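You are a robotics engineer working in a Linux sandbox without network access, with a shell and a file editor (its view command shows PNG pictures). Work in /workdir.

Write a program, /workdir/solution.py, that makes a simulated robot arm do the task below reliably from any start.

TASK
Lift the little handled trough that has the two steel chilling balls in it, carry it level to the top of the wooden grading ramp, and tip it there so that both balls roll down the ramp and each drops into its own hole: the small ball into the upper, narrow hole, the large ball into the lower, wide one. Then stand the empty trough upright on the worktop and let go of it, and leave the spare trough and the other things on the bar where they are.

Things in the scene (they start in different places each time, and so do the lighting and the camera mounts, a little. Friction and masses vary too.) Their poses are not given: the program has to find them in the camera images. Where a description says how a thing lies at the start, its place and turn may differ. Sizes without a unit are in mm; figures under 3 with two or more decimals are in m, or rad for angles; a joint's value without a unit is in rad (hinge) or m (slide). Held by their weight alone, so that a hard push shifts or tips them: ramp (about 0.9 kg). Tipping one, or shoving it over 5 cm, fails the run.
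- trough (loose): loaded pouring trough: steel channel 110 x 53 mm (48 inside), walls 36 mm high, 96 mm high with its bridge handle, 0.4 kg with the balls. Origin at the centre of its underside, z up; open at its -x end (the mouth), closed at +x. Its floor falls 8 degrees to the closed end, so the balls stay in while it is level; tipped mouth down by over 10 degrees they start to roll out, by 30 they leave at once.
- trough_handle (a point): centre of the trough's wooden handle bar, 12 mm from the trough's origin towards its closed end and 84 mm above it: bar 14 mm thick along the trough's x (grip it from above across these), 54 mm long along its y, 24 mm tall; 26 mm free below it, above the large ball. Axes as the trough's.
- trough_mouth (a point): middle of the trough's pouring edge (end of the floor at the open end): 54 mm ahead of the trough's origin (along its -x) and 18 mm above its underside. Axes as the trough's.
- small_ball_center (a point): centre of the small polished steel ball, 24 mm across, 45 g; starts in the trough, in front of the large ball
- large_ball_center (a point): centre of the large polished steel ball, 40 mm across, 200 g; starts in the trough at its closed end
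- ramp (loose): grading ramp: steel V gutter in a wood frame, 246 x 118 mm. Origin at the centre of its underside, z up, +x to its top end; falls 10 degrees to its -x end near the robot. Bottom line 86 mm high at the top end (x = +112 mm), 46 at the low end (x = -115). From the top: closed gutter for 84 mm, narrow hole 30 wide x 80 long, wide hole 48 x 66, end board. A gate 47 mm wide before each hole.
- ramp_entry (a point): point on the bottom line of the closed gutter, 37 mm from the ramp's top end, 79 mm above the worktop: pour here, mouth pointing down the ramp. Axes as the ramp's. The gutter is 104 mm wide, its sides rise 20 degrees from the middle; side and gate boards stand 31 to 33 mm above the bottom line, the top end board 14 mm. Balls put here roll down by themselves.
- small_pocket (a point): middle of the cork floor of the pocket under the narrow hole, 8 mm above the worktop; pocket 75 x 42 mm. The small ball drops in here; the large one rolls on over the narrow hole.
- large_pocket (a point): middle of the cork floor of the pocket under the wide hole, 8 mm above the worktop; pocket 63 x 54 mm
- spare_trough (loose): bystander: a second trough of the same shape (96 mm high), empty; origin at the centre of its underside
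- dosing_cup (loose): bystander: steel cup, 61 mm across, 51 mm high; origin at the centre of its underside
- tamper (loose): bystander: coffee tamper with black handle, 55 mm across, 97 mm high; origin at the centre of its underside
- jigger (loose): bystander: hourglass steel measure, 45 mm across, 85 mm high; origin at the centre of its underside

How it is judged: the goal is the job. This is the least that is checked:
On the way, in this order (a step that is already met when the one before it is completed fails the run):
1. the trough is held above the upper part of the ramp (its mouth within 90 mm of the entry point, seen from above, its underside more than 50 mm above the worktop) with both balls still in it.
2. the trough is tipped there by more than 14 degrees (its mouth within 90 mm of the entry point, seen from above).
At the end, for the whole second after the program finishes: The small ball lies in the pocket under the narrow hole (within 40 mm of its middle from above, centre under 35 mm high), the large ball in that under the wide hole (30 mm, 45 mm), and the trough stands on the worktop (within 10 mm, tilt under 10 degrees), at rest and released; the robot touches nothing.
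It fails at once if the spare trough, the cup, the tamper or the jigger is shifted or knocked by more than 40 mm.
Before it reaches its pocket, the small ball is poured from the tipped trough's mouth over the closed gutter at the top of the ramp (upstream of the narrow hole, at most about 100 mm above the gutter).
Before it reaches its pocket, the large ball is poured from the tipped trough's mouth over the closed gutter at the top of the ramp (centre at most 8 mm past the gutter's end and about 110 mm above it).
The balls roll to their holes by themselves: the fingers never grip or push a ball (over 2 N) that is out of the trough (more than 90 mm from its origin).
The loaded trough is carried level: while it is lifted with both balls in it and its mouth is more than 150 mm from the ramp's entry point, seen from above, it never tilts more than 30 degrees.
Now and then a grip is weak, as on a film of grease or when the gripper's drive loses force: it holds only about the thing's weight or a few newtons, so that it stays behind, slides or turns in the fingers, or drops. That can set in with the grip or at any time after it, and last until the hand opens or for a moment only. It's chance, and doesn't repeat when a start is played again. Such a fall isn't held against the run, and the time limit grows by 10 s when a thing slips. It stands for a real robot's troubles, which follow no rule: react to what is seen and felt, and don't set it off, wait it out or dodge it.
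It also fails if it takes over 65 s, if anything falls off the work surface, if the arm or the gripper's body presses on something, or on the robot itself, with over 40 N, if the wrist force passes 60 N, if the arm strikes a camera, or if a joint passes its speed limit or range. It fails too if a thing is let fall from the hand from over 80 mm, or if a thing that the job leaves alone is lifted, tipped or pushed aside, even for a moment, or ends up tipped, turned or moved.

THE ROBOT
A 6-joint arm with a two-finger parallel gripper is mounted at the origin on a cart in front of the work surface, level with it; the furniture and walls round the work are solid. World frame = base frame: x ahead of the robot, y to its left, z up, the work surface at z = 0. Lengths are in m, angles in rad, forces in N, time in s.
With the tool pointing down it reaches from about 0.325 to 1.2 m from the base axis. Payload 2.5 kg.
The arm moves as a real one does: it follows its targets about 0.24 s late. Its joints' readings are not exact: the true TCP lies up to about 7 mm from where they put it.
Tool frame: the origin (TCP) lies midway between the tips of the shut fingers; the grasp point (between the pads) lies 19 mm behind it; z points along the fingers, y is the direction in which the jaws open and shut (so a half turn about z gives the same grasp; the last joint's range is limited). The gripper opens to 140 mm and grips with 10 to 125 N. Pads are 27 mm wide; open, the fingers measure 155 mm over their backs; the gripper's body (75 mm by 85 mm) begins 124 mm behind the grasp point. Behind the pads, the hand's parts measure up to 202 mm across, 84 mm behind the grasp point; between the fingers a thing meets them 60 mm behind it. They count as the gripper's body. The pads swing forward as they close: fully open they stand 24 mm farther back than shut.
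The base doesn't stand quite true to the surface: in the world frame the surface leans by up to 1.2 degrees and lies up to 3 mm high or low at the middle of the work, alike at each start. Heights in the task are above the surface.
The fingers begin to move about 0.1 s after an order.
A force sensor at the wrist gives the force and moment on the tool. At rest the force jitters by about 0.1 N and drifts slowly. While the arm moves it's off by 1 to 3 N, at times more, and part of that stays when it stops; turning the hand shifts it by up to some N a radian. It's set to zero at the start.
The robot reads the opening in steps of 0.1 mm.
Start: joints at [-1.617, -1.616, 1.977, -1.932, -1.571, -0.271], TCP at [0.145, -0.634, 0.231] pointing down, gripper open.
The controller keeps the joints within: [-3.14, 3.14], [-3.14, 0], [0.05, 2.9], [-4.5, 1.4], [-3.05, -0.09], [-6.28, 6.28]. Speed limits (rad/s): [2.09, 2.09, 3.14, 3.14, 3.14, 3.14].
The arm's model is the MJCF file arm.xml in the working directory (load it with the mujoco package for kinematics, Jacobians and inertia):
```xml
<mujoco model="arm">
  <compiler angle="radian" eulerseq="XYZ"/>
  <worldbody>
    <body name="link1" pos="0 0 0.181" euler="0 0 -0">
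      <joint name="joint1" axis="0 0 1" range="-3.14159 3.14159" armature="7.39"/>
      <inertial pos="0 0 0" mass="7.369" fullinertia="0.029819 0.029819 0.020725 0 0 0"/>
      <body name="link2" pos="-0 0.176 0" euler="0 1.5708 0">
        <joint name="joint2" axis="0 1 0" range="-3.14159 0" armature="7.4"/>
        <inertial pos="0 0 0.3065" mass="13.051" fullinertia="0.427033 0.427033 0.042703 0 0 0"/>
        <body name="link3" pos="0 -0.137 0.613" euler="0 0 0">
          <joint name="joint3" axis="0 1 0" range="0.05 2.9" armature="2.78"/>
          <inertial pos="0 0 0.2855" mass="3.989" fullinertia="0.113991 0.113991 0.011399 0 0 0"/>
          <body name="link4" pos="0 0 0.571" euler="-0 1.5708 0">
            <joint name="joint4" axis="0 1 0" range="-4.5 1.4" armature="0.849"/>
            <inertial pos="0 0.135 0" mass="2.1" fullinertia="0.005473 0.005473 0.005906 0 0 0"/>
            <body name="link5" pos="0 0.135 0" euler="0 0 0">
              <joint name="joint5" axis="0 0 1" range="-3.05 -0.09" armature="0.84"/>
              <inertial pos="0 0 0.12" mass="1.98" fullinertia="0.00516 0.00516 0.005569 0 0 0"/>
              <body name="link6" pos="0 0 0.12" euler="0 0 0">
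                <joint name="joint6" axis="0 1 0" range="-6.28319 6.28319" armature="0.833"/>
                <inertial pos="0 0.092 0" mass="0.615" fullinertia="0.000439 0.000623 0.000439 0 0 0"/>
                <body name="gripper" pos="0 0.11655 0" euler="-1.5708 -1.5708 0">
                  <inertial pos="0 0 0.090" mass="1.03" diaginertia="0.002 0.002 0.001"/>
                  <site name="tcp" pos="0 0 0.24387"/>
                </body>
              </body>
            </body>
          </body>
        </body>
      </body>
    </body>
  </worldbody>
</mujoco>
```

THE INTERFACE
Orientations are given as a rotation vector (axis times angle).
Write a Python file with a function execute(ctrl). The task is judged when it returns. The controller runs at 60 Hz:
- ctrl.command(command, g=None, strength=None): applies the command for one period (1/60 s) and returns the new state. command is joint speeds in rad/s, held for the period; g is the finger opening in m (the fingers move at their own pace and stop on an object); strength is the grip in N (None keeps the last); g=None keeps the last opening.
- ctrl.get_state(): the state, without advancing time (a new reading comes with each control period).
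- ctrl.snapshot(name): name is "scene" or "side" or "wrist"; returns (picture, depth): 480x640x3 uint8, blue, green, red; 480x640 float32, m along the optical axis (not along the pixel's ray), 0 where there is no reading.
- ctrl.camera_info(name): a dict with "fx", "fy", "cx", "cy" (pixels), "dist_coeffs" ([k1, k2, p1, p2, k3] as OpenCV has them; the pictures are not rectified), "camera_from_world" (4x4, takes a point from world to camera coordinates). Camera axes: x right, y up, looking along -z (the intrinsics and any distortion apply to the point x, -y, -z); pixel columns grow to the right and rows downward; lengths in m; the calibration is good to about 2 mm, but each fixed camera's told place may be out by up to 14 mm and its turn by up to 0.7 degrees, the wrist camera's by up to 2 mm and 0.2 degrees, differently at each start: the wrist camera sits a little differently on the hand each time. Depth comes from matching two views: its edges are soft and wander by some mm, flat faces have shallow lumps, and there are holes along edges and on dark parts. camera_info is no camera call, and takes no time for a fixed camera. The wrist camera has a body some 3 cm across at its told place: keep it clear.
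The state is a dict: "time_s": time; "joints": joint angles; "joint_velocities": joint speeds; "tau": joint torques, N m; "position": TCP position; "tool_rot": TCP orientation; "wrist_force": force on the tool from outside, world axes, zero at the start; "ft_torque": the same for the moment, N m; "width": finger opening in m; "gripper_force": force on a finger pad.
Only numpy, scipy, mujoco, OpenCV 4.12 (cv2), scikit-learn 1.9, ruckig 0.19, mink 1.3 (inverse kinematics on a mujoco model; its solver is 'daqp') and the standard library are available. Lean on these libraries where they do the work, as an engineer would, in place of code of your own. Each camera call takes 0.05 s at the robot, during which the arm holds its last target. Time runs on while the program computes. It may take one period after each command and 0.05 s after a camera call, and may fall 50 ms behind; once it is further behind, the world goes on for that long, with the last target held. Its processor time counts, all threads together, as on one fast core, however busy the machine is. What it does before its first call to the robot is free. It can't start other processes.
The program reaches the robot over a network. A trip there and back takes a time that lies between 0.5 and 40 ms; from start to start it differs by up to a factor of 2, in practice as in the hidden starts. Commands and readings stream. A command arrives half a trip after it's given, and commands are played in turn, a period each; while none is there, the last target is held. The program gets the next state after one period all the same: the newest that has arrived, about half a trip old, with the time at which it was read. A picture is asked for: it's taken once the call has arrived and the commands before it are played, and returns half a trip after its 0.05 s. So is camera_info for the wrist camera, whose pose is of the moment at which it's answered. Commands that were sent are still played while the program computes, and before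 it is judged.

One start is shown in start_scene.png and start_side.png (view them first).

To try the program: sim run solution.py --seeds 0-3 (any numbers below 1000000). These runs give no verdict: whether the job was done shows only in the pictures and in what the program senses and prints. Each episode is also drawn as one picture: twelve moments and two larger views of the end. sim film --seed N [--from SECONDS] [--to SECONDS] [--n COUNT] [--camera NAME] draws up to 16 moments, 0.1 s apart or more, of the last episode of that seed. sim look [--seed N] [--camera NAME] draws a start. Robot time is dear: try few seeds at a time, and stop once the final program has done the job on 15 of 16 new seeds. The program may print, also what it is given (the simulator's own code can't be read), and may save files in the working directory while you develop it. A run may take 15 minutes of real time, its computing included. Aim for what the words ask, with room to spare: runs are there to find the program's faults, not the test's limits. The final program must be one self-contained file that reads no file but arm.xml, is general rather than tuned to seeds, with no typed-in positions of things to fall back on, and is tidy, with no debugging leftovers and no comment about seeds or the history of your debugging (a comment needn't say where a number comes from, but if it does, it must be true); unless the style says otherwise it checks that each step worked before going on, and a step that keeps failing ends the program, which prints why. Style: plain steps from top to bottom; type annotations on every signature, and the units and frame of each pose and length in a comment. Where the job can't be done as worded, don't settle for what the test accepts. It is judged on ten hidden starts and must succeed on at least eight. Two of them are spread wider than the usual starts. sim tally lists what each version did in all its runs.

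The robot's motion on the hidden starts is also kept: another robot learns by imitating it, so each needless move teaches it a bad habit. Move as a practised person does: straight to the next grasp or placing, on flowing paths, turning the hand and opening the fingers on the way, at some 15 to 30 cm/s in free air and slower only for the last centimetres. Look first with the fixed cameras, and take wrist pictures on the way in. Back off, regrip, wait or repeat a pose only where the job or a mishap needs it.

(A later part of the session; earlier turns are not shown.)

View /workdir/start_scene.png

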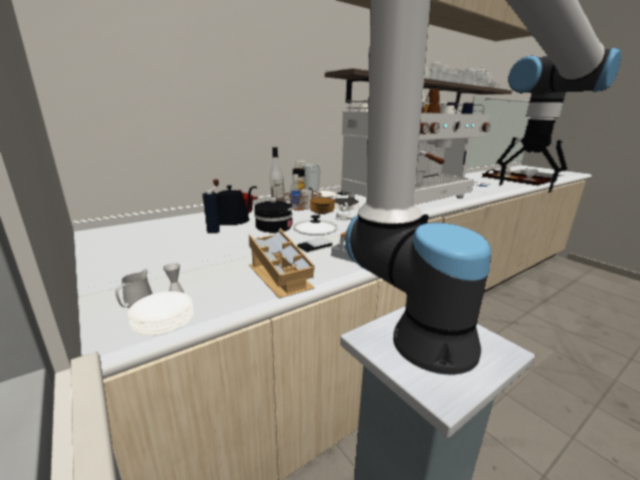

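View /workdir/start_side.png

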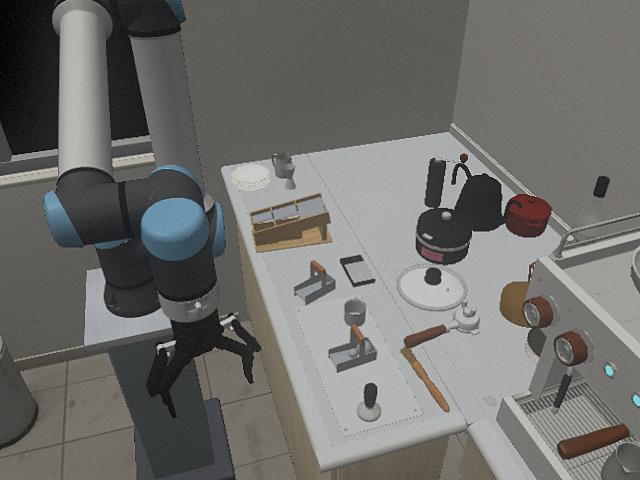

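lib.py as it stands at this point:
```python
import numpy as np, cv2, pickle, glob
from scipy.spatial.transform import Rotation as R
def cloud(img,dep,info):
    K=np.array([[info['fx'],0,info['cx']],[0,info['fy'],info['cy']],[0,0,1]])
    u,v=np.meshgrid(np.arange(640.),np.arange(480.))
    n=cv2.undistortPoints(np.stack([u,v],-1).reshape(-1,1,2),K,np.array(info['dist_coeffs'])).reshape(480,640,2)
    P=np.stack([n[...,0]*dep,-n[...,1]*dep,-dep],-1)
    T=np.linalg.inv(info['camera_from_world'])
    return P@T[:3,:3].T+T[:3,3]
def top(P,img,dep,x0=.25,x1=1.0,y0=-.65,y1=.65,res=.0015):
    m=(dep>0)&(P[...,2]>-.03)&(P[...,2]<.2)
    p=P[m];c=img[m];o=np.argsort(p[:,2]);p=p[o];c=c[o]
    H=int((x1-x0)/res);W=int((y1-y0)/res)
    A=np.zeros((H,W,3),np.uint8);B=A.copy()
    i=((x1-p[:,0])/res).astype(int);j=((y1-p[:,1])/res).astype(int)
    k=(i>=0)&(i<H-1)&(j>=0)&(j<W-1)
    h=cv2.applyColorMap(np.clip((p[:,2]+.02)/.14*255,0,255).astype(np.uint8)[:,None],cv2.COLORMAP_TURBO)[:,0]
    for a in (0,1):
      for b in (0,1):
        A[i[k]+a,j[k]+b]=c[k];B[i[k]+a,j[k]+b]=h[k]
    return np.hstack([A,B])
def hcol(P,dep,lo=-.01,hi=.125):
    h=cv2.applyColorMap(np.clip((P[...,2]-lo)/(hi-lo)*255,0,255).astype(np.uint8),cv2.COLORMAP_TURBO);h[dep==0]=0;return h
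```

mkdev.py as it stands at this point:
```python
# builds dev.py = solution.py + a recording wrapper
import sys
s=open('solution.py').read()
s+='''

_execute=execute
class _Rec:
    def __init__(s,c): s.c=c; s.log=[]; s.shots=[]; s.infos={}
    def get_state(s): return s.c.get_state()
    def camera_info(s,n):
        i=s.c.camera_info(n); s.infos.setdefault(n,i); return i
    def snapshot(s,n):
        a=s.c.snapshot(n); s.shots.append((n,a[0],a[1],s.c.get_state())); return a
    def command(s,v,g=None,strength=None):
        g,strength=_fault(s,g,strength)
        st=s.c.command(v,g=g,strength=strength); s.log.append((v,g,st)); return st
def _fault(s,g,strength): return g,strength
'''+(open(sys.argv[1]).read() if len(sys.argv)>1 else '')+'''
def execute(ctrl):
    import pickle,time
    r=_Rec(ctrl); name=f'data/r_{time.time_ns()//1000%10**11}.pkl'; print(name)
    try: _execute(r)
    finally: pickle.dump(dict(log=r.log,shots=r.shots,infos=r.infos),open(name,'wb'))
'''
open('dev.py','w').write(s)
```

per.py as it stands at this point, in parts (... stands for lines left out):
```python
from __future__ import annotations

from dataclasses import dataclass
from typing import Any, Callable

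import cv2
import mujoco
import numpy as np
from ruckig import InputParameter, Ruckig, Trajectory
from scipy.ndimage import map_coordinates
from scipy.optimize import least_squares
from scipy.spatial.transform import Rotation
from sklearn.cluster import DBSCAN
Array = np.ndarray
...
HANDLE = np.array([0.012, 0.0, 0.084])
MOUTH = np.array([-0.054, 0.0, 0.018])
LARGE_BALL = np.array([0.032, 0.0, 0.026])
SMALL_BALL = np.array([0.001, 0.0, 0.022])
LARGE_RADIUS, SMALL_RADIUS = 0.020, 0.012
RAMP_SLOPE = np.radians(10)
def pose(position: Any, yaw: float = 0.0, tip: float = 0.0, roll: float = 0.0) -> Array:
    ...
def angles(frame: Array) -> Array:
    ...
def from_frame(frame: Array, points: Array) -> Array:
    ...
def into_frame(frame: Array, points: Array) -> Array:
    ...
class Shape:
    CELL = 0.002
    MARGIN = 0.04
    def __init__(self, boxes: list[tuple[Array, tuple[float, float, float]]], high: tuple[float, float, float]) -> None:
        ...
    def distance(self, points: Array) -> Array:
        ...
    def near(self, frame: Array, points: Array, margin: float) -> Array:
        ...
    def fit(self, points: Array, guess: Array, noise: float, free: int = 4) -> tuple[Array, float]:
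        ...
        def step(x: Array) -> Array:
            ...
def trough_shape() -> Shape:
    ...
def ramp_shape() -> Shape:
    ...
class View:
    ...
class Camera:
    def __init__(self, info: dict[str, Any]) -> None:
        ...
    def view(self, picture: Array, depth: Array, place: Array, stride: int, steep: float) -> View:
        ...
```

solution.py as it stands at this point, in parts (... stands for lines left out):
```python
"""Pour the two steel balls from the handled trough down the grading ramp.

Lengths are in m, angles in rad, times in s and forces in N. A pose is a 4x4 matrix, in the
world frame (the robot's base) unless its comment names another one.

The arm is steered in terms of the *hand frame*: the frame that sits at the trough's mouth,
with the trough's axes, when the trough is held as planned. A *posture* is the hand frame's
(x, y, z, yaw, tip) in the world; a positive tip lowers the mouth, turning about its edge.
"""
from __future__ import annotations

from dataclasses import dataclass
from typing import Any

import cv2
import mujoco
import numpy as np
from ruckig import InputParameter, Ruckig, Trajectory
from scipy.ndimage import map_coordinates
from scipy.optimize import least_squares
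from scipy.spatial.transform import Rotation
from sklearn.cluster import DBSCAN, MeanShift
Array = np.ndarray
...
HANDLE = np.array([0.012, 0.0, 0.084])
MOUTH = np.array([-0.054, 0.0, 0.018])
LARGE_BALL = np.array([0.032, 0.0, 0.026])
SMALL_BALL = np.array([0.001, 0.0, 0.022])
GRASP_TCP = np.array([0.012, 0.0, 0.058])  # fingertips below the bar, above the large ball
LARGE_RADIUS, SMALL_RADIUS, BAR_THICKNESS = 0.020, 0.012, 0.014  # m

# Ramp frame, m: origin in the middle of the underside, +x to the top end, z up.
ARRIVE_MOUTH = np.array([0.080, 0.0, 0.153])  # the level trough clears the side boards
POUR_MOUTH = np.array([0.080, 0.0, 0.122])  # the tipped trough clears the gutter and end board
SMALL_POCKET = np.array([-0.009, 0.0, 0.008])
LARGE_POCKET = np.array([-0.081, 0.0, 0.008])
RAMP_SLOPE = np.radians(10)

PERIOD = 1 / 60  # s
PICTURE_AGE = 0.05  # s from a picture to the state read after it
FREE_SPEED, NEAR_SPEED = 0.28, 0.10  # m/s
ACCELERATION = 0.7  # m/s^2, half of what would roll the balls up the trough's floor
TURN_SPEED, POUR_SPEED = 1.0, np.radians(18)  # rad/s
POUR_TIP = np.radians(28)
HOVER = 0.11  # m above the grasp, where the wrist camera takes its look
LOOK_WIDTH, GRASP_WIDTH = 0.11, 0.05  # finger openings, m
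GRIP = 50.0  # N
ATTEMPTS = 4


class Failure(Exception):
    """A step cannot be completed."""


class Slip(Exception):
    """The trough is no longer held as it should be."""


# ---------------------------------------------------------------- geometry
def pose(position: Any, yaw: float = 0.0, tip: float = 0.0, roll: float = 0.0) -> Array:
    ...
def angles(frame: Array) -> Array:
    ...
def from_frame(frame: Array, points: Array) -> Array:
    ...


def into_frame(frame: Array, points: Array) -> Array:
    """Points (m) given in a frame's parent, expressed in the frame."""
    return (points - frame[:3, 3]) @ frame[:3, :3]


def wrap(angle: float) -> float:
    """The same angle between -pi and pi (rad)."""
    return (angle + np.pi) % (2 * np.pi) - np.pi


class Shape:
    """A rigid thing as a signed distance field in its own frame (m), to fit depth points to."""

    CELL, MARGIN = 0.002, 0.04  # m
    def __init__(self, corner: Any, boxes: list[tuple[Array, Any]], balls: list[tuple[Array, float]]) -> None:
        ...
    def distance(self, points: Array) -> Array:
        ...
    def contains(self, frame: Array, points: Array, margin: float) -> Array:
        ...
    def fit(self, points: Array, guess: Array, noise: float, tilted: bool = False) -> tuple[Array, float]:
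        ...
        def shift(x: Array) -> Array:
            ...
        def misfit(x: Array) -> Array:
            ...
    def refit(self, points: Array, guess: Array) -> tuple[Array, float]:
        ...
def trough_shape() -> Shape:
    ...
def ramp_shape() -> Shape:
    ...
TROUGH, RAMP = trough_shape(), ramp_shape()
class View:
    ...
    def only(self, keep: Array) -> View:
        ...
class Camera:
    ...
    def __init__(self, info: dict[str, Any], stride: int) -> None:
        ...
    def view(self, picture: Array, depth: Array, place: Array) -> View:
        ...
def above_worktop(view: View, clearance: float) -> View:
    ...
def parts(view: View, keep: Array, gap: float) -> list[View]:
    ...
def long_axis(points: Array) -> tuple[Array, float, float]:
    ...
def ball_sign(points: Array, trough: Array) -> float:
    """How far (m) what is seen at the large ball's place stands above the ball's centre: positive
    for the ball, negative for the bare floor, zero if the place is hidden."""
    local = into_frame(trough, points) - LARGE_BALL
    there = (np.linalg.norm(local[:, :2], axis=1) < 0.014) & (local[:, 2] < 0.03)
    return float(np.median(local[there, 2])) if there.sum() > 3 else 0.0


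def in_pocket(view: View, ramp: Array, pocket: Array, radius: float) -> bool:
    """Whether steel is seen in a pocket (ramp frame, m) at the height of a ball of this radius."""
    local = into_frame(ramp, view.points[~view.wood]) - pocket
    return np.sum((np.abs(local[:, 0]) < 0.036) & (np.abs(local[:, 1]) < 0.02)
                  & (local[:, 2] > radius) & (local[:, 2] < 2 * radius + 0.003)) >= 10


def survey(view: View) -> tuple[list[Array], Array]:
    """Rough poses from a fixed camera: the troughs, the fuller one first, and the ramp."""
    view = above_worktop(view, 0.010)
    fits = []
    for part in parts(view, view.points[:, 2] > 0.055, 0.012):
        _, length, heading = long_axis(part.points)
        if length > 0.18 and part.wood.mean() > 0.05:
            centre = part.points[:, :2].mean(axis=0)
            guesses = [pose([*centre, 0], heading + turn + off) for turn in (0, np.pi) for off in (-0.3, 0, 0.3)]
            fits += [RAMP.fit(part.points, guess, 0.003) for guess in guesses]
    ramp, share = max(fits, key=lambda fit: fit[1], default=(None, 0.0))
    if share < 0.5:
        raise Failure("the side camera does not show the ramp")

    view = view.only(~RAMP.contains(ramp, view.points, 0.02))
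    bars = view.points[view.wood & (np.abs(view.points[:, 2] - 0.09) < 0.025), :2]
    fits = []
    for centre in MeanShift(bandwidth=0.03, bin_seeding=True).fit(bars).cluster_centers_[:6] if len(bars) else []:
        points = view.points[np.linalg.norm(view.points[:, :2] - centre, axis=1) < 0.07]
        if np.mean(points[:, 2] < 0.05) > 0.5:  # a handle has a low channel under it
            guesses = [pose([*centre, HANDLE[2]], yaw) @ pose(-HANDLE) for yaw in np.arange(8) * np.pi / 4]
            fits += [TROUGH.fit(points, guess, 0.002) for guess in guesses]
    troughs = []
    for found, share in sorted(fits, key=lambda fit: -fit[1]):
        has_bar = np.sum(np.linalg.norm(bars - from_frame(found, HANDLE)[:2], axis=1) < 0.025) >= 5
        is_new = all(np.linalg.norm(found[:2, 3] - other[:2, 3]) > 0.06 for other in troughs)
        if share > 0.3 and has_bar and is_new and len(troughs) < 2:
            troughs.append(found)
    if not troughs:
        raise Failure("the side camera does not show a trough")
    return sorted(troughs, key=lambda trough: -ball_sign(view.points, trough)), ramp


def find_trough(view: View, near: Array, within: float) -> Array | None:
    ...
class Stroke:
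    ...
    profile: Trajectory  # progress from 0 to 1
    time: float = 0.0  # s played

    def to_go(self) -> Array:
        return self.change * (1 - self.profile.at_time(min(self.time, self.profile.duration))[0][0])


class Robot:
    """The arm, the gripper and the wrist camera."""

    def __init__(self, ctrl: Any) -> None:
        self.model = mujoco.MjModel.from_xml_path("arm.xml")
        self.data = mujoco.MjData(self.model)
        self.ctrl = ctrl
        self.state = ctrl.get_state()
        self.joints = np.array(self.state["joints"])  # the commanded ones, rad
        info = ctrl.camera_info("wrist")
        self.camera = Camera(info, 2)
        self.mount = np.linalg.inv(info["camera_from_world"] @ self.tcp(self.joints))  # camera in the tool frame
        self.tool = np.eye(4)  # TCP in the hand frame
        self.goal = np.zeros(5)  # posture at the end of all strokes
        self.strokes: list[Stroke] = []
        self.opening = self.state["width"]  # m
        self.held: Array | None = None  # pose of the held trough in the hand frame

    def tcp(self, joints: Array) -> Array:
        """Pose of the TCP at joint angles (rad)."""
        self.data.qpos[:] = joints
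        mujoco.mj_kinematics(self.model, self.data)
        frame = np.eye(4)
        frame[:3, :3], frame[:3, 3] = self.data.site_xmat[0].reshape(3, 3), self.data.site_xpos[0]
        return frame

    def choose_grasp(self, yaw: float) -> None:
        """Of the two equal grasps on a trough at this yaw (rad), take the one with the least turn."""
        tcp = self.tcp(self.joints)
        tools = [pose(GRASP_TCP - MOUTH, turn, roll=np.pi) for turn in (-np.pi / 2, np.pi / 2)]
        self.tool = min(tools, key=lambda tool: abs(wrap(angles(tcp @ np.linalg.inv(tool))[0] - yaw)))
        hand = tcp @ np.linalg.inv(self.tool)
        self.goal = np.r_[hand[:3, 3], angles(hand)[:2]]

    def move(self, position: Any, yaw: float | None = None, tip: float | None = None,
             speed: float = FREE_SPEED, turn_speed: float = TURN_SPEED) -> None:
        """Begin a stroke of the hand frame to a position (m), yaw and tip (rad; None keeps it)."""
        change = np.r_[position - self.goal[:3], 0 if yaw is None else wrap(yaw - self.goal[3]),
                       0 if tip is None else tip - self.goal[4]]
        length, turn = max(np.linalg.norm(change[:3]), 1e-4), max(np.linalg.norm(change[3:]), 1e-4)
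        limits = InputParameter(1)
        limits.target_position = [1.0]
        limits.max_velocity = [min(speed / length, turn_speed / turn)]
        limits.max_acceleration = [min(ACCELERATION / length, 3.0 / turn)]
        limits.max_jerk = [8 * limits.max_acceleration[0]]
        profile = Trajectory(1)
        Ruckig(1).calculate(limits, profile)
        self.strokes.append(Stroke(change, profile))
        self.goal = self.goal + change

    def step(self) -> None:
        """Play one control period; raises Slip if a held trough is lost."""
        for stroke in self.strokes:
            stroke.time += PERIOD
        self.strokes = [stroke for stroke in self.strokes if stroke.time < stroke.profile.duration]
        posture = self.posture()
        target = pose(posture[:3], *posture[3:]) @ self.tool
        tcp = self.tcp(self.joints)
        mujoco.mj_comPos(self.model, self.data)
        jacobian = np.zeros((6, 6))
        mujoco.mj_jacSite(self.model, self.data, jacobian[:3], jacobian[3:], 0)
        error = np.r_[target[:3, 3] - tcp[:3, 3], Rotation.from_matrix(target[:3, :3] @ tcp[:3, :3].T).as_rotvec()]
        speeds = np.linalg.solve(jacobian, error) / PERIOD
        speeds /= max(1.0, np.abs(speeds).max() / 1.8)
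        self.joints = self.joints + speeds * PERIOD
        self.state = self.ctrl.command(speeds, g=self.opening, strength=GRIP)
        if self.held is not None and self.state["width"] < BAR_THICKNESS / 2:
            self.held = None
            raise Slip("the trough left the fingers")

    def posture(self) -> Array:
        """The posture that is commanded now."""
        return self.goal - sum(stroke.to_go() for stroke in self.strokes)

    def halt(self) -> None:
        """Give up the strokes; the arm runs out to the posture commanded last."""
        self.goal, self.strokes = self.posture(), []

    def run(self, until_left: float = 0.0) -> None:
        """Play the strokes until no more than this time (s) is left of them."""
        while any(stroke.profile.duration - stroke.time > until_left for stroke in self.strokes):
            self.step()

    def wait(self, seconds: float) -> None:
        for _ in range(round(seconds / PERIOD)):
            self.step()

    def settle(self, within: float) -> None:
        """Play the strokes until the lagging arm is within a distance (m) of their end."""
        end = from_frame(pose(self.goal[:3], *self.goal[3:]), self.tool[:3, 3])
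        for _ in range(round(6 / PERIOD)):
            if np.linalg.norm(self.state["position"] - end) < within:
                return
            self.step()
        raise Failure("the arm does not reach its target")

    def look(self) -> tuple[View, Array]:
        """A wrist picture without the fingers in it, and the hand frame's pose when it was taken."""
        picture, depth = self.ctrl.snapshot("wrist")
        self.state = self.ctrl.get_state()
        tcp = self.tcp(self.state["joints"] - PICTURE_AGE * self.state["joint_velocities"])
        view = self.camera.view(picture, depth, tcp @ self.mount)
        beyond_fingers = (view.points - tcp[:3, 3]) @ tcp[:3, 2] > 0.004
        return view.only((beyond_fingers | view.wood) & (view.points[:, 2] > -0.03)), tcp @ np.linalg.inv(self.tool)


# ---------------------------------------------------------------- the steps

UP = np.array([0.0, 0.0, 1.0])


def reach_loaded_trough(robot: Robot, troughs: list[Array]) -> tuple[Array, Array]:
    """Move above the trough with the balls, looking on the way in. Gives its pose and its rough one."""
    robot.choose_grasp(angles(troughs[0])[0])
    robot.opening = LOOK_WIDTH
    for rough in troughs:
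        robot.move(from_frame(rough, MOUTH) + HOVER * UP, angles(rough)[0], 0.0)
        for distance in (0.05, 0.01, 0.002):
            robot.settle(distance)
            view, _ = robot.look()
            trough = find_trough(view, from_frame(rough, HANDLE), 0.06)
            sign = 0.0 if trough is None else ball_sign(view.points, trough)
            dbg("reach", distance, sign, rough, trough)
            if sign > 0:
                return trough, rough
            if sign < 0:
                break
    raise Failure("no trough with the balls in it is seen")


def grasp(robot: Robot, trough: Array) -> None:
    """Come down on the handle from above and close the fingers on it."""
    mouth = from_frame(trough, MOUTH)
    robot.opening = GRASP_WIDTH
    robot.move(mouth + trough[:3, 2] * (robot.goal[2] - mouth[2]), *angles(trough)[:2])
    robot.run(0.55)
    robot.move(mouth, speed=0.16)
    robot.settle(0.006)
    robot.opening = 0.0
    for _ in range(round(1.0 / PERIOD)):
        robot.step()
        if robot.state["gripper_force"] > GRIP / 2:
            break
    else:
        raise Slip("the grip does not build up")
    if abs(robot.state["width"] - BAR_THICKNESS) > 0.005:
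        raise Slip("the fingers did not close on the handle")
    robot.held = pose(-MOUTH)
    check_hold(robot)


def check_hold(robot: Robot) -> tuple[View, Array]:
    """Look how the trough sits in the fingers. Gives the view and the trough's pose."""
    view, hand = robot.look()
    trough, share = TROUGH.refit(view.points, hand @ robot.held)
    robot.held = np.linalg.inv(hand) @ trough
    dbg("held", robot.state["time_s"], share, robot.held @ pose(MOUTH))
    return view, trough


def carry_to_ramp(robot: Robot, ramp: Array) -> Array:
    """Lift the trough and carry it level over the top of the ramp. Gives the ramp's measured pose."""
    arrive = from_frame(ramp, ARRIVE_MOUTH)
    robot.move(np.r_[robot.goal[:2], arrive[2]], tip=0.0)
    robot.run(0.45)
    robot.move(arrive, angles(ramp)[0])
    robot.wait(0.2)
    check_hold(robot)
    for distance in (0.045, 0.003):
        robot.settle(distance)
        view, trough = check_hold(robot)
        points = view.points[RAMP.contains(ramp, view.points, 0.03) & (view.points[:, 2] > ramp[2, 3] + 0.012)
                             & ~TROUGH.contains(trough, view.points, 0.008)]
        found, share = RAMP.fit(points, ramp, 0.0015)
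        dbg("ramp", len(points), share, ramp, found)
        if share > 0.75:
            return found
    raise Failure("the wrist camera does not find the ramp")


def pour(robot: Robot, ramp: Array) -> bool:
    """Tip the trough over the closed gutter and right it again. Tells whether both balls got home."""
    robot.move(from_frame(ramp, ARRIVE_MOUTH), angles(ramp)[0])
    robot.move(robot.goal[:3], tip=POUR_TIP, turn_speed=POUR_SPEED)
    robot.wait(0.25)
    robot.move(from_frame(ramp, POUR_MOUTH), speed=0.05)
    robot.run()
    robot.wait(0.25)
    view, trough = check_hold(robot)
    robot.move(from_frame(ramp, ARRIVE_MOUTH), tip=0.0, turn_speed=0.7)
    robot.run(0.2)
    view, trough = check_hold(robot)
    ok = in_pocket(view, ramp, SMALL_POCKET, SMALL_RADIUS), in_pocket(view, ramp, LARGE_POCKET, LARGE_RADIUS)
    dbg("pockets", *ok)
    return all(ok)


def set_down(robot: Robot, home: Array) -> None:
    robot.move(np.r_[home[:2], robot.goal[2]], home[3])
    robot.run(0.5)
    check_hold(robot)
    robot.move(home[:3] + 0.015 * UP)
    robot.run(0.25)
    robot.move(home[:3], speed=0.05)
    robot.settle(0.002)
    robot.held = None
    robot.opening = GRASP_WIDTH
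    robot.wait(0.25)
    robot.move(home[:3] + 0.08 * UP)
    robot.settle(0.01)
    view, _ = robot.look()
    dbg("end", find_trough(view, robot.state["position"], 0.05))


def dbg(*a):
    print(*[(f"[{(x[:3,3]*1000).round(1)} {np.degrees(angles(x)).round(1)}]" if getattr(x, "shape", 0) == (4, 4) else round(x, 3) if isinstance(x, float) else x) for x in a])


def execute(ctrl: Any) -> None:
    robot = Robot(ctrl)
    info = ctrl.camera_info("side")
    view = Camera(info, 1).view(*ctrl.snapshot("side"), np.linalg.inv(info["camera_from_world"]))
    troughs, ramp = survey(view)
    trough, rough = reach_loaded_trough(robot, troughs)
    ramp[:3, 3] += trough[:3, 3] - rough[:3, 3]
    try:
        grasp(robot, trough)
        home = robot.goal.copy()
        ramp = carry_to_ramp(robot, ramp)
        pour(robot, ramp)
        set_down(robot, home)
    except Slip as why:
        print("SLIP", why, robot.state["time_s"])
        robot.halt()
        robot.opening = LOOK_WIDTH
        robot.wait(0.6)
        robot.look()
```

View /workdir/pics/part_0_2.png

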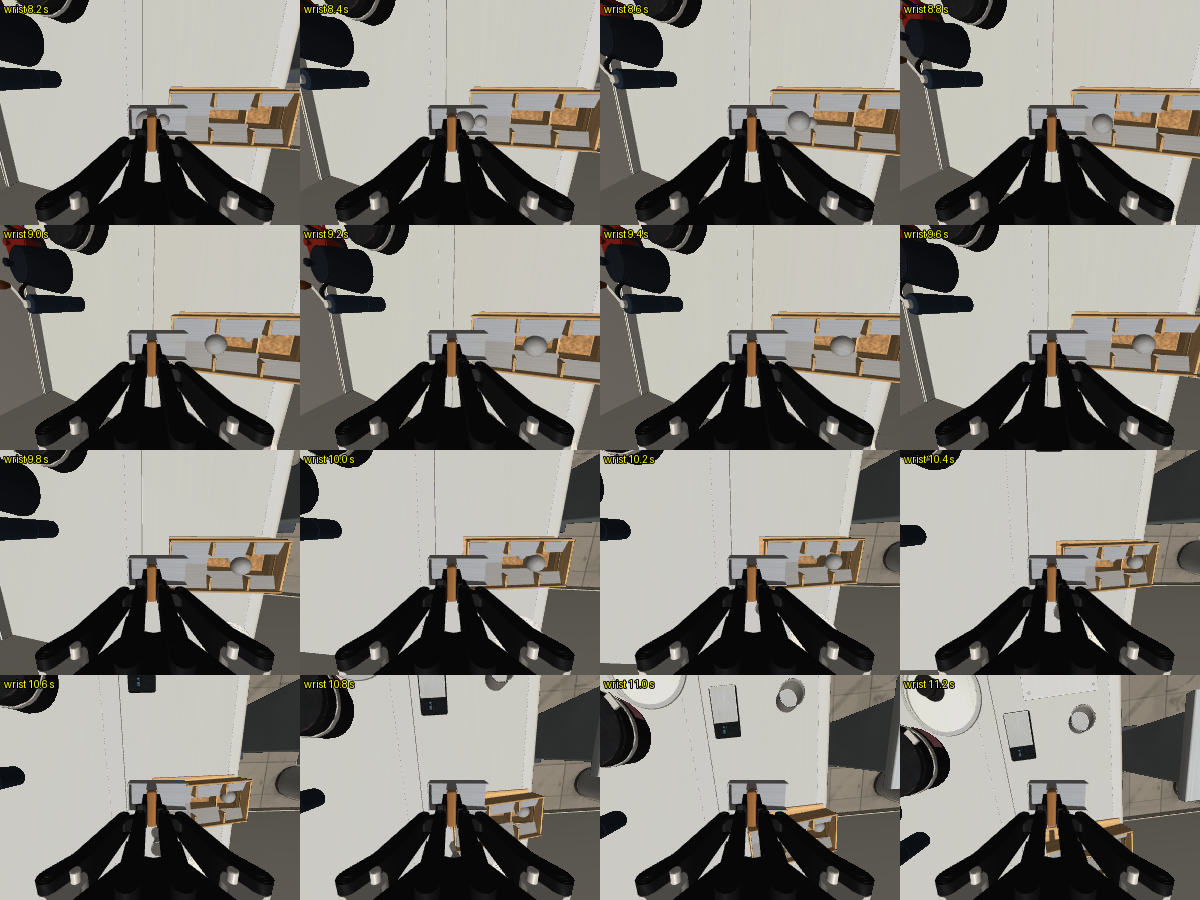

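```bash
cd /workdir; python - <<'E'
s=open('solution.py').read()
s=s.replace('''(x, y, z, yaw, tip) in the world; a positive tip lowers the mouth, turning about its edge.''','''(x, y, z, yaw, tip, roll) in the world; a positive tip lowers the mouth, turning about its edge.''')
a=s.index('# Ramp frame, m');b=s.index('class Failure')
s=s[:a]+'''# Ramp frame, m: origin in the middle of the underside, +x to the top end, z up.
ARRIVE_MOUTH = np.array([0.080, 0.0, 0.153])  # the level trough clears the side boards
POUR_MOUTH = np.array([0.080, 0.0, 0.122])  # the tipped trough clears the gutter and end board
POCKETS = {"small": (np.array([-0.009, 0.0, 0.008]), SMALL_RADIUS),  # floor's middle, ball's radius
           "large": (np.array([-0.081, 0.0, 0.008]), LARGE_RADIUS)}
RAMP_SLOPE = np.radians(10)

UP = np.array([0.0, 0.0, 1.0])
CARRY_HEIGHT = ARRIVE_MOUTH[2] - MOUTH[2]  # m, of the trough's underside above the worktop
HOVER = 0.11  # m above the grasp, from where the wrist camera looks at the trough
PERIOD = 1 / 60  # s
PICTURE_AGE = 0.05  # s from a picture to the state read after it
FREE_SPEED, DESCENT_SPEED, TOUCH_SPEED = 0.28, 0.16, 0.05  # m/s
ACCELERATION = 0.7  # m/s^2, half of what would roll the balls up the trough's floor
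TURN_SPEED, POUR_SPEED, JOINT_SPEED = 1.0, np.radians(18), 1.8  # rad/s
POUR_TIPS = np.radians([28, 36, 42])  # the steeper ones only if a ball stays in
LOOK_WIDTH, GRASP_WIDTH = 0.11, 0.05  # finger openings, m
GRIP, LIGHT_GRIP = 50.0, 15.0  # N
ATTEMPTS = 4


'''+s[b:]
s=s.replace('''def wrap(angle: float) -> float:
    """The same angle between -pi and pi (rad)."""
    return (angle + np.pi) % (2 * np.pi) - np.pi
''','''def wrap(angle: Array) -> Array:
    """The same angles between -pi and pi (rad)."""
    return (angle + np.pi) % (2 * np.pi) - np.pi


def level(frame: Array, height: float) -> Array:
    """The pose with the same place and yaw, standing level at a height (m)."""
    return pose([*frame[:2, 3], height], angles(frame)[0])


def lean(frame: Array) -> float:
    """Angle (rad) of a pose's z axis from the vertical."""
    return float(np.arccos(np.clip(frame[2, 2], -1, 1)))


def differs(a: Array, b: Array) -> bool:
    """Whether two poses of the trough differ by more than the wrist camera's error."""
    change = np.linalg.inv(a) @ b
    return bool(np.linalg.norm(from_frame(change, HANDLE) - HANDLE) > 0.004
                or Rotation.from_matrix(change[:3, :3]).magnitude() > np.radians(5))
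''')
a=s.index('def in_pocket(');b=s.index('def survey(')
s=s[:a]+'''def channel_is_empty(points: Array, trough: Array) -> bool:
    """Whether nothing is seen standing on the trough's floor, from end to end."""
    x, y, z = into_frame(trough, points).T
    return bool(np.sum((np.abs(x) < 0.045) & (np.abs(y) < 0.016) & (z > 0.026) & (z < 0.06)) < 25)


def pocketed(view: View, ramp: Array) -> set[str]:
    """Names of the pockets in which steel is seen at the height of their ball's upper half."""
    local = into_frame(ramp, view.points[~view.wood])
    names = set()
    for name, (floor, radius) in POCKETS.items():
        x, y, z = (local - floor).T
        if np.sum((np.abs(x) < 0.034) & (np.abs(y) < 0.02) & (z > radius) & (z < 2 * radius + 0.003)) >= 10:
            names.add(name)
    return names


'''+s[b:]
a=s.index('class Robot:')
s=s[:a]+'''class Robot:
    """The arm, the gripper and the wrist camera."""

    def __init__(self, ctrl: Any) -> None:
        self.model = mujoco.MjModel.from_xml_path("arm.xml")
        self.data = mujoco.MjData(self.model)
        self.ctrl = ctrl
        self.state = ctrl.get_state()
        self.joints = np.array(self.state["joints"])  # the commanded ones, rad
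        info = ctrl.camera_info("wrist")
        self.camera = Camera(info, 2)
        self.mount = np.linalg.inv(info["camera_from_world"] @ self.tcp(self.joints))  # camera, tool frame
        self.tool = np.eye(4)  # pose of the TCP in the hand frame
        self.goal = np.zeros(6)  # posture at the end of all strokes
        self.strokes: list[Stroke] = []
        self.opening = self.state["width"]  # m
        self.strength = GRIP  # N
        self.held: Array | None = None  # pose of the held trough in the hand frame

    def tcp(self, joints: Array) -> Array:
        """Pose of the TCP at joint angles (rad)."""
        self.data.qpos[:] = joints
        mujoco.mj_kinematics(self.model, self.data)
        frame = np.eye(4)
        frame[:3, :3], frame[:3, 3] = self.data.site_xmat[0].reshape(3, 3), self.data.site_xpos[0]
        return frame

    def choose_grasp(self, trough: Array) -> None:
        """Of the two equal grasps on a trough, take the one that turns the hand least."""
        tcp = self.tcp(self.joints)
        tools = [pose(GRASP_TCP - MOUTH, turn, roll=np.pi) for turn in (-np.pi / 2, np.pi / 2)]
        self.tool = min(tools, key=lambda tool: abs(wrap(angles(tcp @ np.linalg.inv(tool)) - angles(trough))[0]))
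        hand = tcp @ np.linalg.inv(self.tool)
        self.goal = np.r_[hand[:3, 3], angles(hand)]

    def hand_goal(self) -> Array:
        """Pose of the hand frame at the end of all strokes."""
        return pose(self.goal[:3], *self.goal[3:])

    def posture(self) -> Array:
        """The posture that is commanded now."""
        return self.goal - sum(stroke.to_go() for stroke in self.strokes)

    def distance_left(self) -> float:
        """How far (m) the TCP, which lags behind the commands, is from the end of all strokes."""
        return float(np.linalg.norm(self.state["position"] - (self.hand_goal() @ self.tool)[:3, 3]))

    def move(self, hand: Array, speed: float = FREE_SPEED, turn_speed: float = TURN_SPEED) -> None:
        """Begin a stroke of the hand frame to a pose, within a speed (m/s) and turning speed (rad/s)."""
        change = np.r_[hand[:3, 3] - self.goal[:3], wrap(angles(hand) - self.goal[3:])]
        length, turn = max(np.linalg.norm(change[:3]), 1e-4), max(np.linalg.norm(change[3:]), 1e-4)
        limits = InputParameter(1)
        limits.target_position = [1.0]
        limits.max_velocity = [min(speed / length, turn_speed / turn)]
        limits.max_acceleration = [min(ACCELERATION / length, 3.0 / turn)]
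        limits.max_jerk = [8 * limits.max_acceleration[0]]
        profile = Trajectory(1)
        Ruckig(1).calculate(limits, profile)
        self.strokes.append(Stroke(change, profile))
        self.goal = self.goal + change

    def bring(self, trough: Array, speed: float = FREE_SPEED, turn_speed: float = TURN_SPEED) -> None:
        """Begin a stroke that brings the held trough to a pose, however it sits in the fingers."""
        self.move(trough @ np.linalg.inv(self.held), speed, turn_speed)

    def halt(self) -> None:
        """Give up the strokes; the arm runs out to the posture commanded last."""
        self.goal, self.strokes = self.posture(), []

    def step(self) -> None:
        """Play one control period. Raises Slip if a held trough is lost."""
        for stroke in self.strokes:
            stroke.time += PERIOD
        self.strokes = [stroke for stroke in self.strokes if stroke.time < stroke.profile.duration]
        posture = self.posture()
        target = pose(posture[:3], *posture[3:]) @ self.tool
        tcp = self.tcp(self.joints)
        mujoco.mj_comPos(self.model, self.data)
        jacobian = np.zeros((6, 6))
        mujoco.mj_jacSite(self.model, self.data, jacobian[:3], jacobian[3:], 0)
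        turn = Rotation.from_matrix(target[:3, :3] @ tcp[:3, :3].T).as_rotvec()
        speeds = np.linalg.solve(jacobian, np.r_[target[:3, 3] - tcp[:3, 3], turn]) / PERIOD
        speeds /= max(1.0, np.abs(speeds).max() / JOINT_SPEED)
        self.joints = self.joints + speeds * PERIOD
        self.state = self.ctrl.command(speeds, g=self.opening, strength=self.strength)
        if self.held is not None and self.state["width"] < BAR_THICKNESS / 2:
            self.held = None
            raise Slip("the trough left the fingers")

    def until(self, done: Callable[[], bool], seconds: float) -> bool:
        """Play on until something is true, for a time (s) at most. Tells whether it came true."""
        for _ in range(round(seconds / PERIOD)):
            if done():
                return True
            self.step()
        return done()

    def play(self, seconds: float) -> None:
        """Play on for a time (s)."""
        self.until(lambda: False, seconds)

    def run(self, time_left: float = 0.0) -> None:
        """Play on until no more than this time (s) is left of the strokes."""
        self.play(max((stroke.profile.duration - stroke.time for stroke in self.strokes), default=0) - time_left)

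    def close_in(self, distance: float) -> None:
        """Play on until the TCP is within a distance (m) of the end of the strokes."""
        if not self.until(lambda: self.distance_left() < distance, 8.0):
            raise Failure("the arm does not reach its target")

    def look(self) -> tuple[View, Array]:
        """A wrist picture without the fingers in it, and the hand frame's pose when it was taken."""
        picture, depth = self.ctrl.snapshot("wrist")
        self.state = self.ctrl.get_state()
        tcp = self.tcp(self.state["joints"] - PICTURE_AGE * self.state["joint_velocities"])
        view = self.camera.view(picture, depth, tcp @ self.mount)
        beyond_fingers = (view.points - tcp[:3, 3]) @ tcp[:3, 2] > 0.004
        view = view.only((beyond_fingers | view.wood) & (view.points[:, 2] > -0.03))
        return view, tcp @ np.linalg.inv(self.tool)


# ---------------------------------------------------------------- the steps

def reach_loaded_trough(robot: Robot, troughs: list[Array]) -> tuple[Array, int]:
    """Move above the trough with the balls, looking on the way in. Gives its pose and its index."""
    robot.choose_grasp(troughs[0])
    robot.opening = LOOK_WIDTH
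    for index, rough in enumerate(troughs):
        robot.move(rough @ pose(MOUTH + HOVER * UP))
        for distance in (0.05, 0.01, 0.002):
            robot.close_in(distance)
            view, _ = robot.look()
            trough = find_trough(view, from_frame(rough, HANDLE), 0.06)
            sign = 0.0 if trough is None else ball_sign(view.points, trough)
            dbg("reach", distance, sign, rough, trough)
            if sign > 0:
                return level(trough, trough[2, 3]), index
            if sign < 0:
                break
    raise Failure("no trough with the balls in it is seen")


def grasp(robot: Robot, trough: Array) -> Array:
    """Come down on the handle and close the fingers on it. Gives the trough's pose once gripped."""
    robot.opening, robot.strength = GRASP_WIDTH, GRIP
    hand = trough @ pose(MOUTH)
    robot.move(hand @ pose((robot.goal[2] - hand[2, 3]) * UP))
    robot.run(0.55)
    robot.move(hand, DESCENT_SPEED)
    robot.close_in(0.005)
    robot.opening = 0.0
    if not robot.until(lambda: robot.state["gripper_force"] > GRIP / 2, 0.8):
        raise Slip("the grip does not build up")
    if abs(robot.state["width"] - BAR_THICKNESS) > 0.005:
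        raise Slip("the fingers did not close on the handle")
    view, hand = robot.look()
    trough, share = TROUGH.refit(view.points, hand @ pose(-MOUTH))
    dbg("gripped", robot.state["time_s"], share, np.linalg.inv(hand) @ trough @ pose(MOUTH))
    if share < 0.8:
        raise Slip("the trough is not seen in the fingers")
    robot.held = np.linalg.inv(hand) @ trough
    return trough


def check_hold(robot: Robot, must_be_firm: bool) -> tuple[View, Array]:
    """Look how the trough sits in the fingers and note any shift. Gives the view and the trough's
    pose. If the grip must be firm, a shift or a loss of force raises Slip."""
    view, hand = robot.look()
    expected = hand @ robot.held
    trough, share = TROUGH.refit(view.points, expected)
    if share < 0.9 or differs(trough, expected):
        points = view.points[TROUGH.contains(expected, view.points, 0.04)]
        guesses = [trough] + [hand @ pose(HANDLE - MOUTH - slide * UP, roll=roll) @ pose(-HANDLE)
                              for slide in (0.008, 0.018, 0.028) for roll in (-0.35, 0, 0.35)]
        trough = max((TROUGH.refit(points, guess)[0] for guess in guesses),
                     key=lambda found: np.sum(np.abs(TROUGH.distance(into_frame(found, points))) < 0.002))
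    dbg("held", robot.state["time_s"], share, np.linalg.inv(hand) @ trough @ pose(MOUTH), differs(trough, expected))
    if differs(trough, expected):
        robot.held = np.linalg.inv(hand) @ trough
        if must_be_firm:
            raise Slip("the trough moved in the fingers")
    if must_be_firm and robot.state["gripper_force"] < GRIP / 3:
        raise Slip("the grip lost its force")
    return view, trough


def over_gutter(ramp: Array, mouth: Array, tip: float) -> Array:
    """Pose of the trough with its mouth at a point (ramp frame, m), tipped (rad) down the ramp."""
    return ramp @ pose(mouth, tip=tip) @ pose(-MOUTH)


def carry_to_ramp(robot: Robot, ramp: Array) -> Array:
    """Lift the trough and carry it level to the top of the ramp. Gives the ramp's measured pose."""
    arrival = over_gutter(ramp, ARRIVE_MOUTH, 0.0)
    robot.bring(level(robot.hand_goal() @ robot.held, arrival[2, 3]))
    robot.run(0.45)
    check_hold(robot, True)
    robot.bring(arrival)
    if robot.distance_left() > 0.32:  # a trough that has slid down would strike the side board
        robot.close_in(0.19)
        check_hold(robot, True)
    for distance in (0.045, 0.003):
        robot.close_in(distance)
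        view, trough = check_hold(robot, True)
        keep = RAMP.contains(ramp, view.points, 0.03) & ~TROUGH.contains(trough, view.points, 0.008)
        found, share = RAMP.fit(view.points[keep & (view.points[:, 2] > ramp[2, 3] + 0.015)], ramp, 0.0015)
        dbg("ramp", share, ramp, found)
        if share > 0.75:
            return found
        if share > 0.4:
            ramp = found
    raise Failure("the wrist camera does not find the ramp")


def pour(robot: Robot, ramp: Array) -> View:
    """Tip the trough over the closed gutter until it is empty, and right it. Gives the last view."""
    robot.bring(over_gutter(ramp, ARRIVE_MOUTH, 0.0))
    robot.bring(over_gutter(ramp, ARRIVE_MOUTH, POUR_TIPS[0]), turn_speed=POUR_SPEED)
    robot.play(0.25)
    for tip in POUR_TIPS:
        robot.bring(over_gutter(ramp, POUR_MOUTH, tip), TOUCH_SPEED, POUR_SPEED)
        robot.run()
        robot.play(0.25)
        view, trough = check_hold(robot, False)
        dbg("empty", channel_is_empty(view.points, trough))
        if channel_is_empty(view.points, trough):
            robot.bring(over_gutter(ramp, ARRIVE_MOUTH, 0.0), turn_speed=0.6)
            robot.run(0.2)
            return view
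    raise Failure("the balls do not leave the tipped trough")


def head_back(robot: Robot, home: Array) -> None:
    """Begin to carry the trough to above the place where it stood, clear of the other things."""
    trough = robot.hand_goal() @ robot.held
    if np.linalg.norm(trough[:2, 3] - home[:2, 3]) > 0.015:
        height = max(trough[2, 3], home[2, 3] + CARRY_HEIGHT)
        robot.bring(level(trough, height))
        robot.run(0.3)
        robot.bring(level(home, height))


def set_down(robot: Robot, home: Array) -> None:
    """Lower the trough on to the place where it stood, until it is about to touch or does."""
    robot.run(0.5)
    check_hold(robot, False)
    robot.bring(pose(0.015 * UP) @ home)
    robot.run(0.25)
    robot.strength = LIGHT_GRIP  # the arm is stiff: let the handle slide rather than press hard
    robot.bring(home, TOUCH_SPEED)
    robot.close_in(0.012)
    hanging = robot.state["wrist_force"][2]
    robot.until(lambda: robot.distance_left() < 0.001 or robot.state["wrist_force"][2] > hanging + 6, 1.5)
    robot.halt()


def let_go(robot: Robot, ramp: Array, spares: list[Array]) -> tuple[Array, bool]:
    """Open the fingers, rise, and look for the trough. Gives its pose and whether it is loaded."""
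    robot.held, robot.opening = None, GRASP_WIDTH
    robot.until(lambda: robot.state["width"] > 2 * BAR_THICKNESS, 1.0)
    over_ramp = RAMP.contains(ramp, np.array([[*robot.goal[:2], 0.05]]), 0.03)[0]
    height = max(robot.goal[2], ramp[2, 3] + MOUTH[2] + 0.09 + (RAMP.high[2] if over_ramp else 0))
    for rise in (0.0, 0.08, 0.16):
        robot.move(level(robot.hand_goal(), height + rise))
        robot.close_in(0.01)
        view, hand = robot.look()
        view = view.only(~RAMP.contains(ramp, view.points, 0.012))
        for spare in spares:
            view = view.only(~view.wood | (np.linalg.norm(view.points - from_frame(spare, HANDLE), axis=1) > 0.045))
        trough = find_trough(view, from_frame(hand, HANDLE - MOUTH), 0.12 + rise)
        sign = 0.0 if trough is None else ball_sign(view.points, trough)
        dbg("after", robot.state["time_s"], trough, sign)
        if sign != 0:
            return trough, sign > 0
        robot.opening = LOOK_WIDTH
    raise Failure("the trough is not seen standing where it can be gripped from above")


def do_job(ctrl: Any) -> None:
    """Survey, grasp, carry, pour and put back, with a new grip whenever the trough slips."""
    robot = Robot(ctrl)
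    side = ctrl.camera_info("side")
    troughs, ramp = survey(Camera(side, 1).view(*ctrl.snapshot("side"), np.linalg.inv(side["camera_from_world"])))
    trough, index = reach_loaded_trough(robot, troughs)

    # The side camera's error, now known at the trough, is much the same for the other things.
    correction = pose(trough[:3, 3] - troughs.pop(index)[:3, 3])
    ramp, spares = correction @ ramp, [correction @ spare for spare in troughs]

    home, loaded, balls_home = None, True, set()
    for _ in range(ATTEMPTS):
        try:
            try:
                gripped = grasp(robot, trough)
                home = gripped if home is None else home
                if loaded:
                    ramp = carry_to_ramp(robot, ramp)
                    balls_home |= pocketed(pour(robot, ramp), ramp)
                    head_back(robot, home)
                    robot.play(0.45)
                    balls_home |= pocketed(check_hold(robot, False)[0], ramp)
                else:
                    head_back(robot, home)
            except Slip as slip:
                if robot.held is None:
                    raise
                print(f"Putting the trough back for a new grip: {slip}.")
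                robot.halt()
                head_back(robot, home)
            set_down(robot, home)
        except Slip as slip:
            print(f"Looking for the trough again: {slip}.")
            robot.halt()

        trough, loaded = let_go(robot, ramp, spares)
        if not loaded and home is not None and lean(trough) < np.radians(5) and trough[2, 3] < home[2, 3] + 0.008:
            break
        if lean(trough) > np.radians(35):
            raise Failure("the trough has fallen over")
    else:
        raise Failure(f"the job is not done after {ATTEMPTS} grips")

    unseen = sorted(set(POCKETS) - balls_home)
    print("The empty trough stands on the worktop.",
          f"Not seen in its pocket: the {' and the '.join(unseen)} ball." if unseen else "Both balls are in their pockets.")


def dbg(*a):
    print(*[(f"[{(x[:3,3]*1000).round(1).tolist()} {np.degrees(angles(x)).round(1).tolist()}]" if getattr(x, "shape", 0) == (4, 4) else round(x, 3) if isinstance(x, float) else x) for x in a])


def execute(ctrl: Any) -> None:
    try:
        do_job(ctrl)
    except Failure as failure:
        print(f"Stopped: {failure}.")
'''
s=s.replace("from typing import Any","from typing import Any, Callable")
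open('solution.py','w').write(s)
E
cat > a6.py <<'E'
# offline: does check_hold recover the in-hand pose from a wrong belief? channel / pocket counts
from lib import *
import solution as S, time
m=S.mujoco.MjModel.from_xml_path('arm.xml')
class C:
    def __init__(s,D): s.D=D; s.k=None
    def get_state(s): return s.D['log'][0][2] if s.k is None else s.D['shots'][s.k][3]
    def camera_info(s,n): return s.D['infos'][n]
    def snapshot(s,n): return s.D['shots'][s.k][1:3]
for f in sorted(glob.glob('data/r_2[56]*'))[:8]:
    D=pickle.load(open(f,'rb'));c=C(D);r=S.Robot(c);r.choose_grasp(np.eye(4))
    row=[]
    for k in (3,4,5,6):
        c.k=k;r.held=S.pose(-S.MOUTH);S.dbg=lambda*a:0
        v,t=S.check_hold(r,False);x,y,z=S.into_frame(t,v.points).T
        row.append(int(np.sum((abs(x)<.045)&(abs(y)<.016)&(z>.026)&(z<.06))))
        ref=r.held
        for dz,ro in((.006,0),(.015,0),(.025,0),(.0,.2),(.01,-.4)):
            r.held=S.pose(S.HANDLE-S.MOUTH+dz*S.UP,roll=ro)@S.pose(-S.HANDLE);t0=time.process_time();S.check_hold(r,False)
            if S.differs(ref,r.held): row.append(('BAD',k,dz,ro))
    print(row,round(time.process_time()-t0,3))
E
OMP_NUM_THREADS=1 python a6.py; python mkdev.py; sim run dev.py --seeds 3,5,9,10
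```

```text
[179, 186, 0, ('BAD', 5, 0.025, 0), 0, ('BAD', 6, 0.025, 0)] 0.189
[163, 175, 0, ('BAD', 5, 0.025, 0), 1, ('BAD', 6, 0.025, 0)] 0.197
[222, 209, 0, ('BAD', 5, 0.025, 0), 0, ('BAD', 6, 0.025, 0)] 0.19
[201, 198, 0, ('BAD', 5, 0.025, 0), 0, ('BAD', 6, 0.025, 0)] 0.202
[175, 174, 0, ('BAD', 5, 0.025, 0), 0, ('BAD', 6, 0.025, 0)] 0.191
[183, 183, 0, ('BAD', 5, 0.025, 0), 0, ('BAD', 6, 0.025, 0)] 0.197
[184, 184, 0, ('BAD', 5, 0.025, 0), 0, ('BAD', 6, 0.025, 0)] 0.192
[185, 203, 1, ('BAD', 5, 0.025, 0), 0, ('BAD', 6, 0.025, 0)] 0.186
seed 3: ran (14.72 s, 0.34 s of it while the program computed)
  peaks (forces smoothed over 0.04 s; joint_speed as a share of its limit): {'wrist_N': 22.63, 'joint_speed': 0.26}
  printed:
    data/r_26296589364.pkl
    reach 0.05 0.017 [[505.8, -186.8, 3.4] [-17.9, -0.0, 0.0]] [[501.0, -190.1, -4.5] [-19.3, 0.6, -0.4]]
    gripped 4.425 0.992 [[0.2, -0.1, 0.9] [0.7, 0.6, -0.3]]
    held 5.008 0.976 [[-0.1, 0.1, 1.0] [0.5, 0.5, -0.2]] False
    held 5.992 0.99 [[0.5, -1.9, 1.0] [0.1, 0.5, -1.7]] False
    held 6.542 0.987 [[-0.0, 0.8, 0.9] [-1.4, 0.6, -1.2]] False
    ramp 0.873 [[490.7, 94.4, -10.4] [3.3, -0.0, 0.0]] [[491.6, 97.0, -3.9] [1.1, -0.0, 0.0]]
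    held 8.633 0.994 [[0.4, 0.4, 0.9] [0.2, 0.6, -0.4]] False
    empty True
    held 10.067 0.984 [[0.7, 0.2, 0.7] [0.1, 0.6, -0.3]] False
    held 10.75 0.974 [[0.5, -0.2, 0.6] [0.6, 0.6, -0.4]] False
    after 13.367 [[500.1, -190.6, -2.9] [-19.0, 0.4, -0.7]] -0.021
    The empty trough stands on the worktop. Not seen in its pocket: the small ball.
seed 5: ran (15.82 s, 0.38 s of it while the program computed)
  peaks (forces smoothed over 0.04 s; joint_speed as a share of its limit): {'wrist_N': 13.56, 'joint_speed': 0.35}
  printed:
    data/r_26296164188.pkl
    reach 0.05 0.018 [[418.4, -397.0, -0.7] [-50.3, -0.0, 0.0]] [[418.7, -410.0, -5.8] [-48.6, 0.4, -0.4]]
    gripped 3.758 0.987 [[-0.2, -1.0, 0.6] [0.3, 0.5, -0.3]]
    held 4.375 0.988 [[-0.5, -0.8, 1.0] [0.2, 0.0, -0.3]] False
    held 6.225 0.981 [[-0.5, -0.5, 0.9] [-1.4, 0.3, -1.2]] False
    held 6.758 0.983 [[-0.6, -0.5, 0.9] [-1.2, 0.2, -0.8]] False
    ramp 0.885 [[497.3, 144.0, -4.0] [-10.5, -0.0, 0.0]] [[500.3, 145.2, -5.0] [-11.6, -0.0, 0.0]]
    held 8.842 0.986 [[-0.2, -0.7, 0.8] [0.0, 0.4, -0.3]] False
    empty True
    held 10.283 0.988 [[-0.2, -0.6, 0.6] [-0.2, 0.4, -0.4]] False
    held 11.833 0.98 [[-0.2, -0.9, 0.9] [0.0, 0.2, -0.4]] False
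    after 14.45 [[417.2, -411.5, -4.3] [-49.0, 0.3, -0.6]] -0.02
    The empty trough stands on the worktop. Both balls are in their pockets.
seed 9: ran (15.01 s, 0.34 s of it while the program computed)
  peaks (forces smoothed over 0.04 s; joint_speed as a share of its limit): {'wrist_N': 18.19, 'joint_speed': 0.31}
  printed:
    data/r_26296217544.pkl
    reach 0.05 0.018 [[485.1, -32.8, 4.0] [14.1, -0.0, 0.0]] [[496.0, -56.1, -2.2] [17.3, 0.2, -1.2]]
    gripped 4.758 0.987 [[-0.7, 0.6, -0.5] [0.4, 0.1, -0.8]]
    held 5.358 0.977 [[-0.9, 0.7, -0.5] [0.3, 0.1, -1.2]] False
    held 6.808 0.989 [[-0.4, 0.7, -0.7] [0.2, 0.1, -0.9]] False
    ramp 0.864 [[537.8, 146.6, -5.0] [13.3, -0.0, 0.0]] [[545.7, 151.1, -1.3] [13.1, -0.0, 0.0]]
    held 8.892 0.988 [[-0.3, 0.6, -0.5] [0.1, 0.1, -1.0]] False
    empty True
    held 10.333 0.984 [[-0.6, 0.6, -0.6] [0.2, 0.0, -1.2]] False
    held 11.033 0.986 [[-1.6, 0.8, -0.2] [0.1, -0.1, -1.1]] False
    after 13.65 [[496.3, -57.0, -1.7] [17.5, 0.5, -1.1]] -0.02
    The empty trough stands on the worktop. Both balls are in their pockets.
seed 10: ran (18.17 s, 0.53 s of it while the program computed)
  peaks (forces smoothed over 0.04 s; joint_speed as a share of its limit): {'wrist_N': 6.84, 'joint_speed': 0.33}
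  printed:
    data/r_26296513503.pkl
    reach 0.05 0.018 [[469.0, -241.1, 0.6] [36.0, -0.0, 0.0]] [[473.7, -266.0, -3.4] [37.6, -0.2, -1.0]]
    gripped 4.058 0.989 [[-0.7, 0.4, 2.2] [0.1, -0.9, -0.9]]
    held 4.658 0.825 [[1.3, -2.2, -27.3] [1.8, -0.3, -1.3]] True
    Putting the trough back for a new grip: the trough moved in the fingers.
    held 4.817 0.845 [[20.6, -2.0, -61.4] [3.3, 26.1, -3.4]] True
    Looking for the trough again: the trough left the fingers.
    after 5.475 [[474.6, -265.7, -3.3] [37.8, -0.4, -0.9]] 0.018
    gripped 6.85 0.985 [[1.3, 0.7, 0.8] [-0.0, -0.4, 0.0]]
    held 7.45 0.981 [[1.2, 0.9, 1.0] [-0.1, -0.6, 0.4]] False
    held 8.817 0.988 [[1.2, 0.9, 0.9] [-0.4, -0.5, -0.2]] False
    held 9.467 0.988 [[1.4, 1.0, 0.9] [-0.5, -0.4, 0.0]] False
    ramp 0.872 [[497.2, 133.7, -3.3] [-9.2, -0.0, 0.0]] [[508.8, 134.5, -3.3] [-12.1, -0.0, 0.0]]
    held 11.55 0.994 [[1.7, 0.9, 0.4] [-0.2, -0.1, 0.1]] False
    empty True
    held 12.983 0.99 [[2.1, 0.6, 0.3] [-0.0, 0.1, 0.0]] False
    held 14.208 0.994 [[1.7, 0.8, 0.4] [-0.1, -0.1, -0.1]] False
    after 16.808 [[471.8, -268.5, -2.2] [37.9, -0.3, -1.0]] -0.02
    The empty trough stands on the worktop. Not seen in its pocket: the small ball.
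seed 3 drawn, picture: /workdir/pics/film_33_3.png
seed 5 drawn, picture: /workdir/pics/film_33_5.png
seed 9 drawn, picture: /workdir/pics/film_33_9.png
seed 10 drawn, picture: /workdir/pics/film_33_10.png
4 run
```

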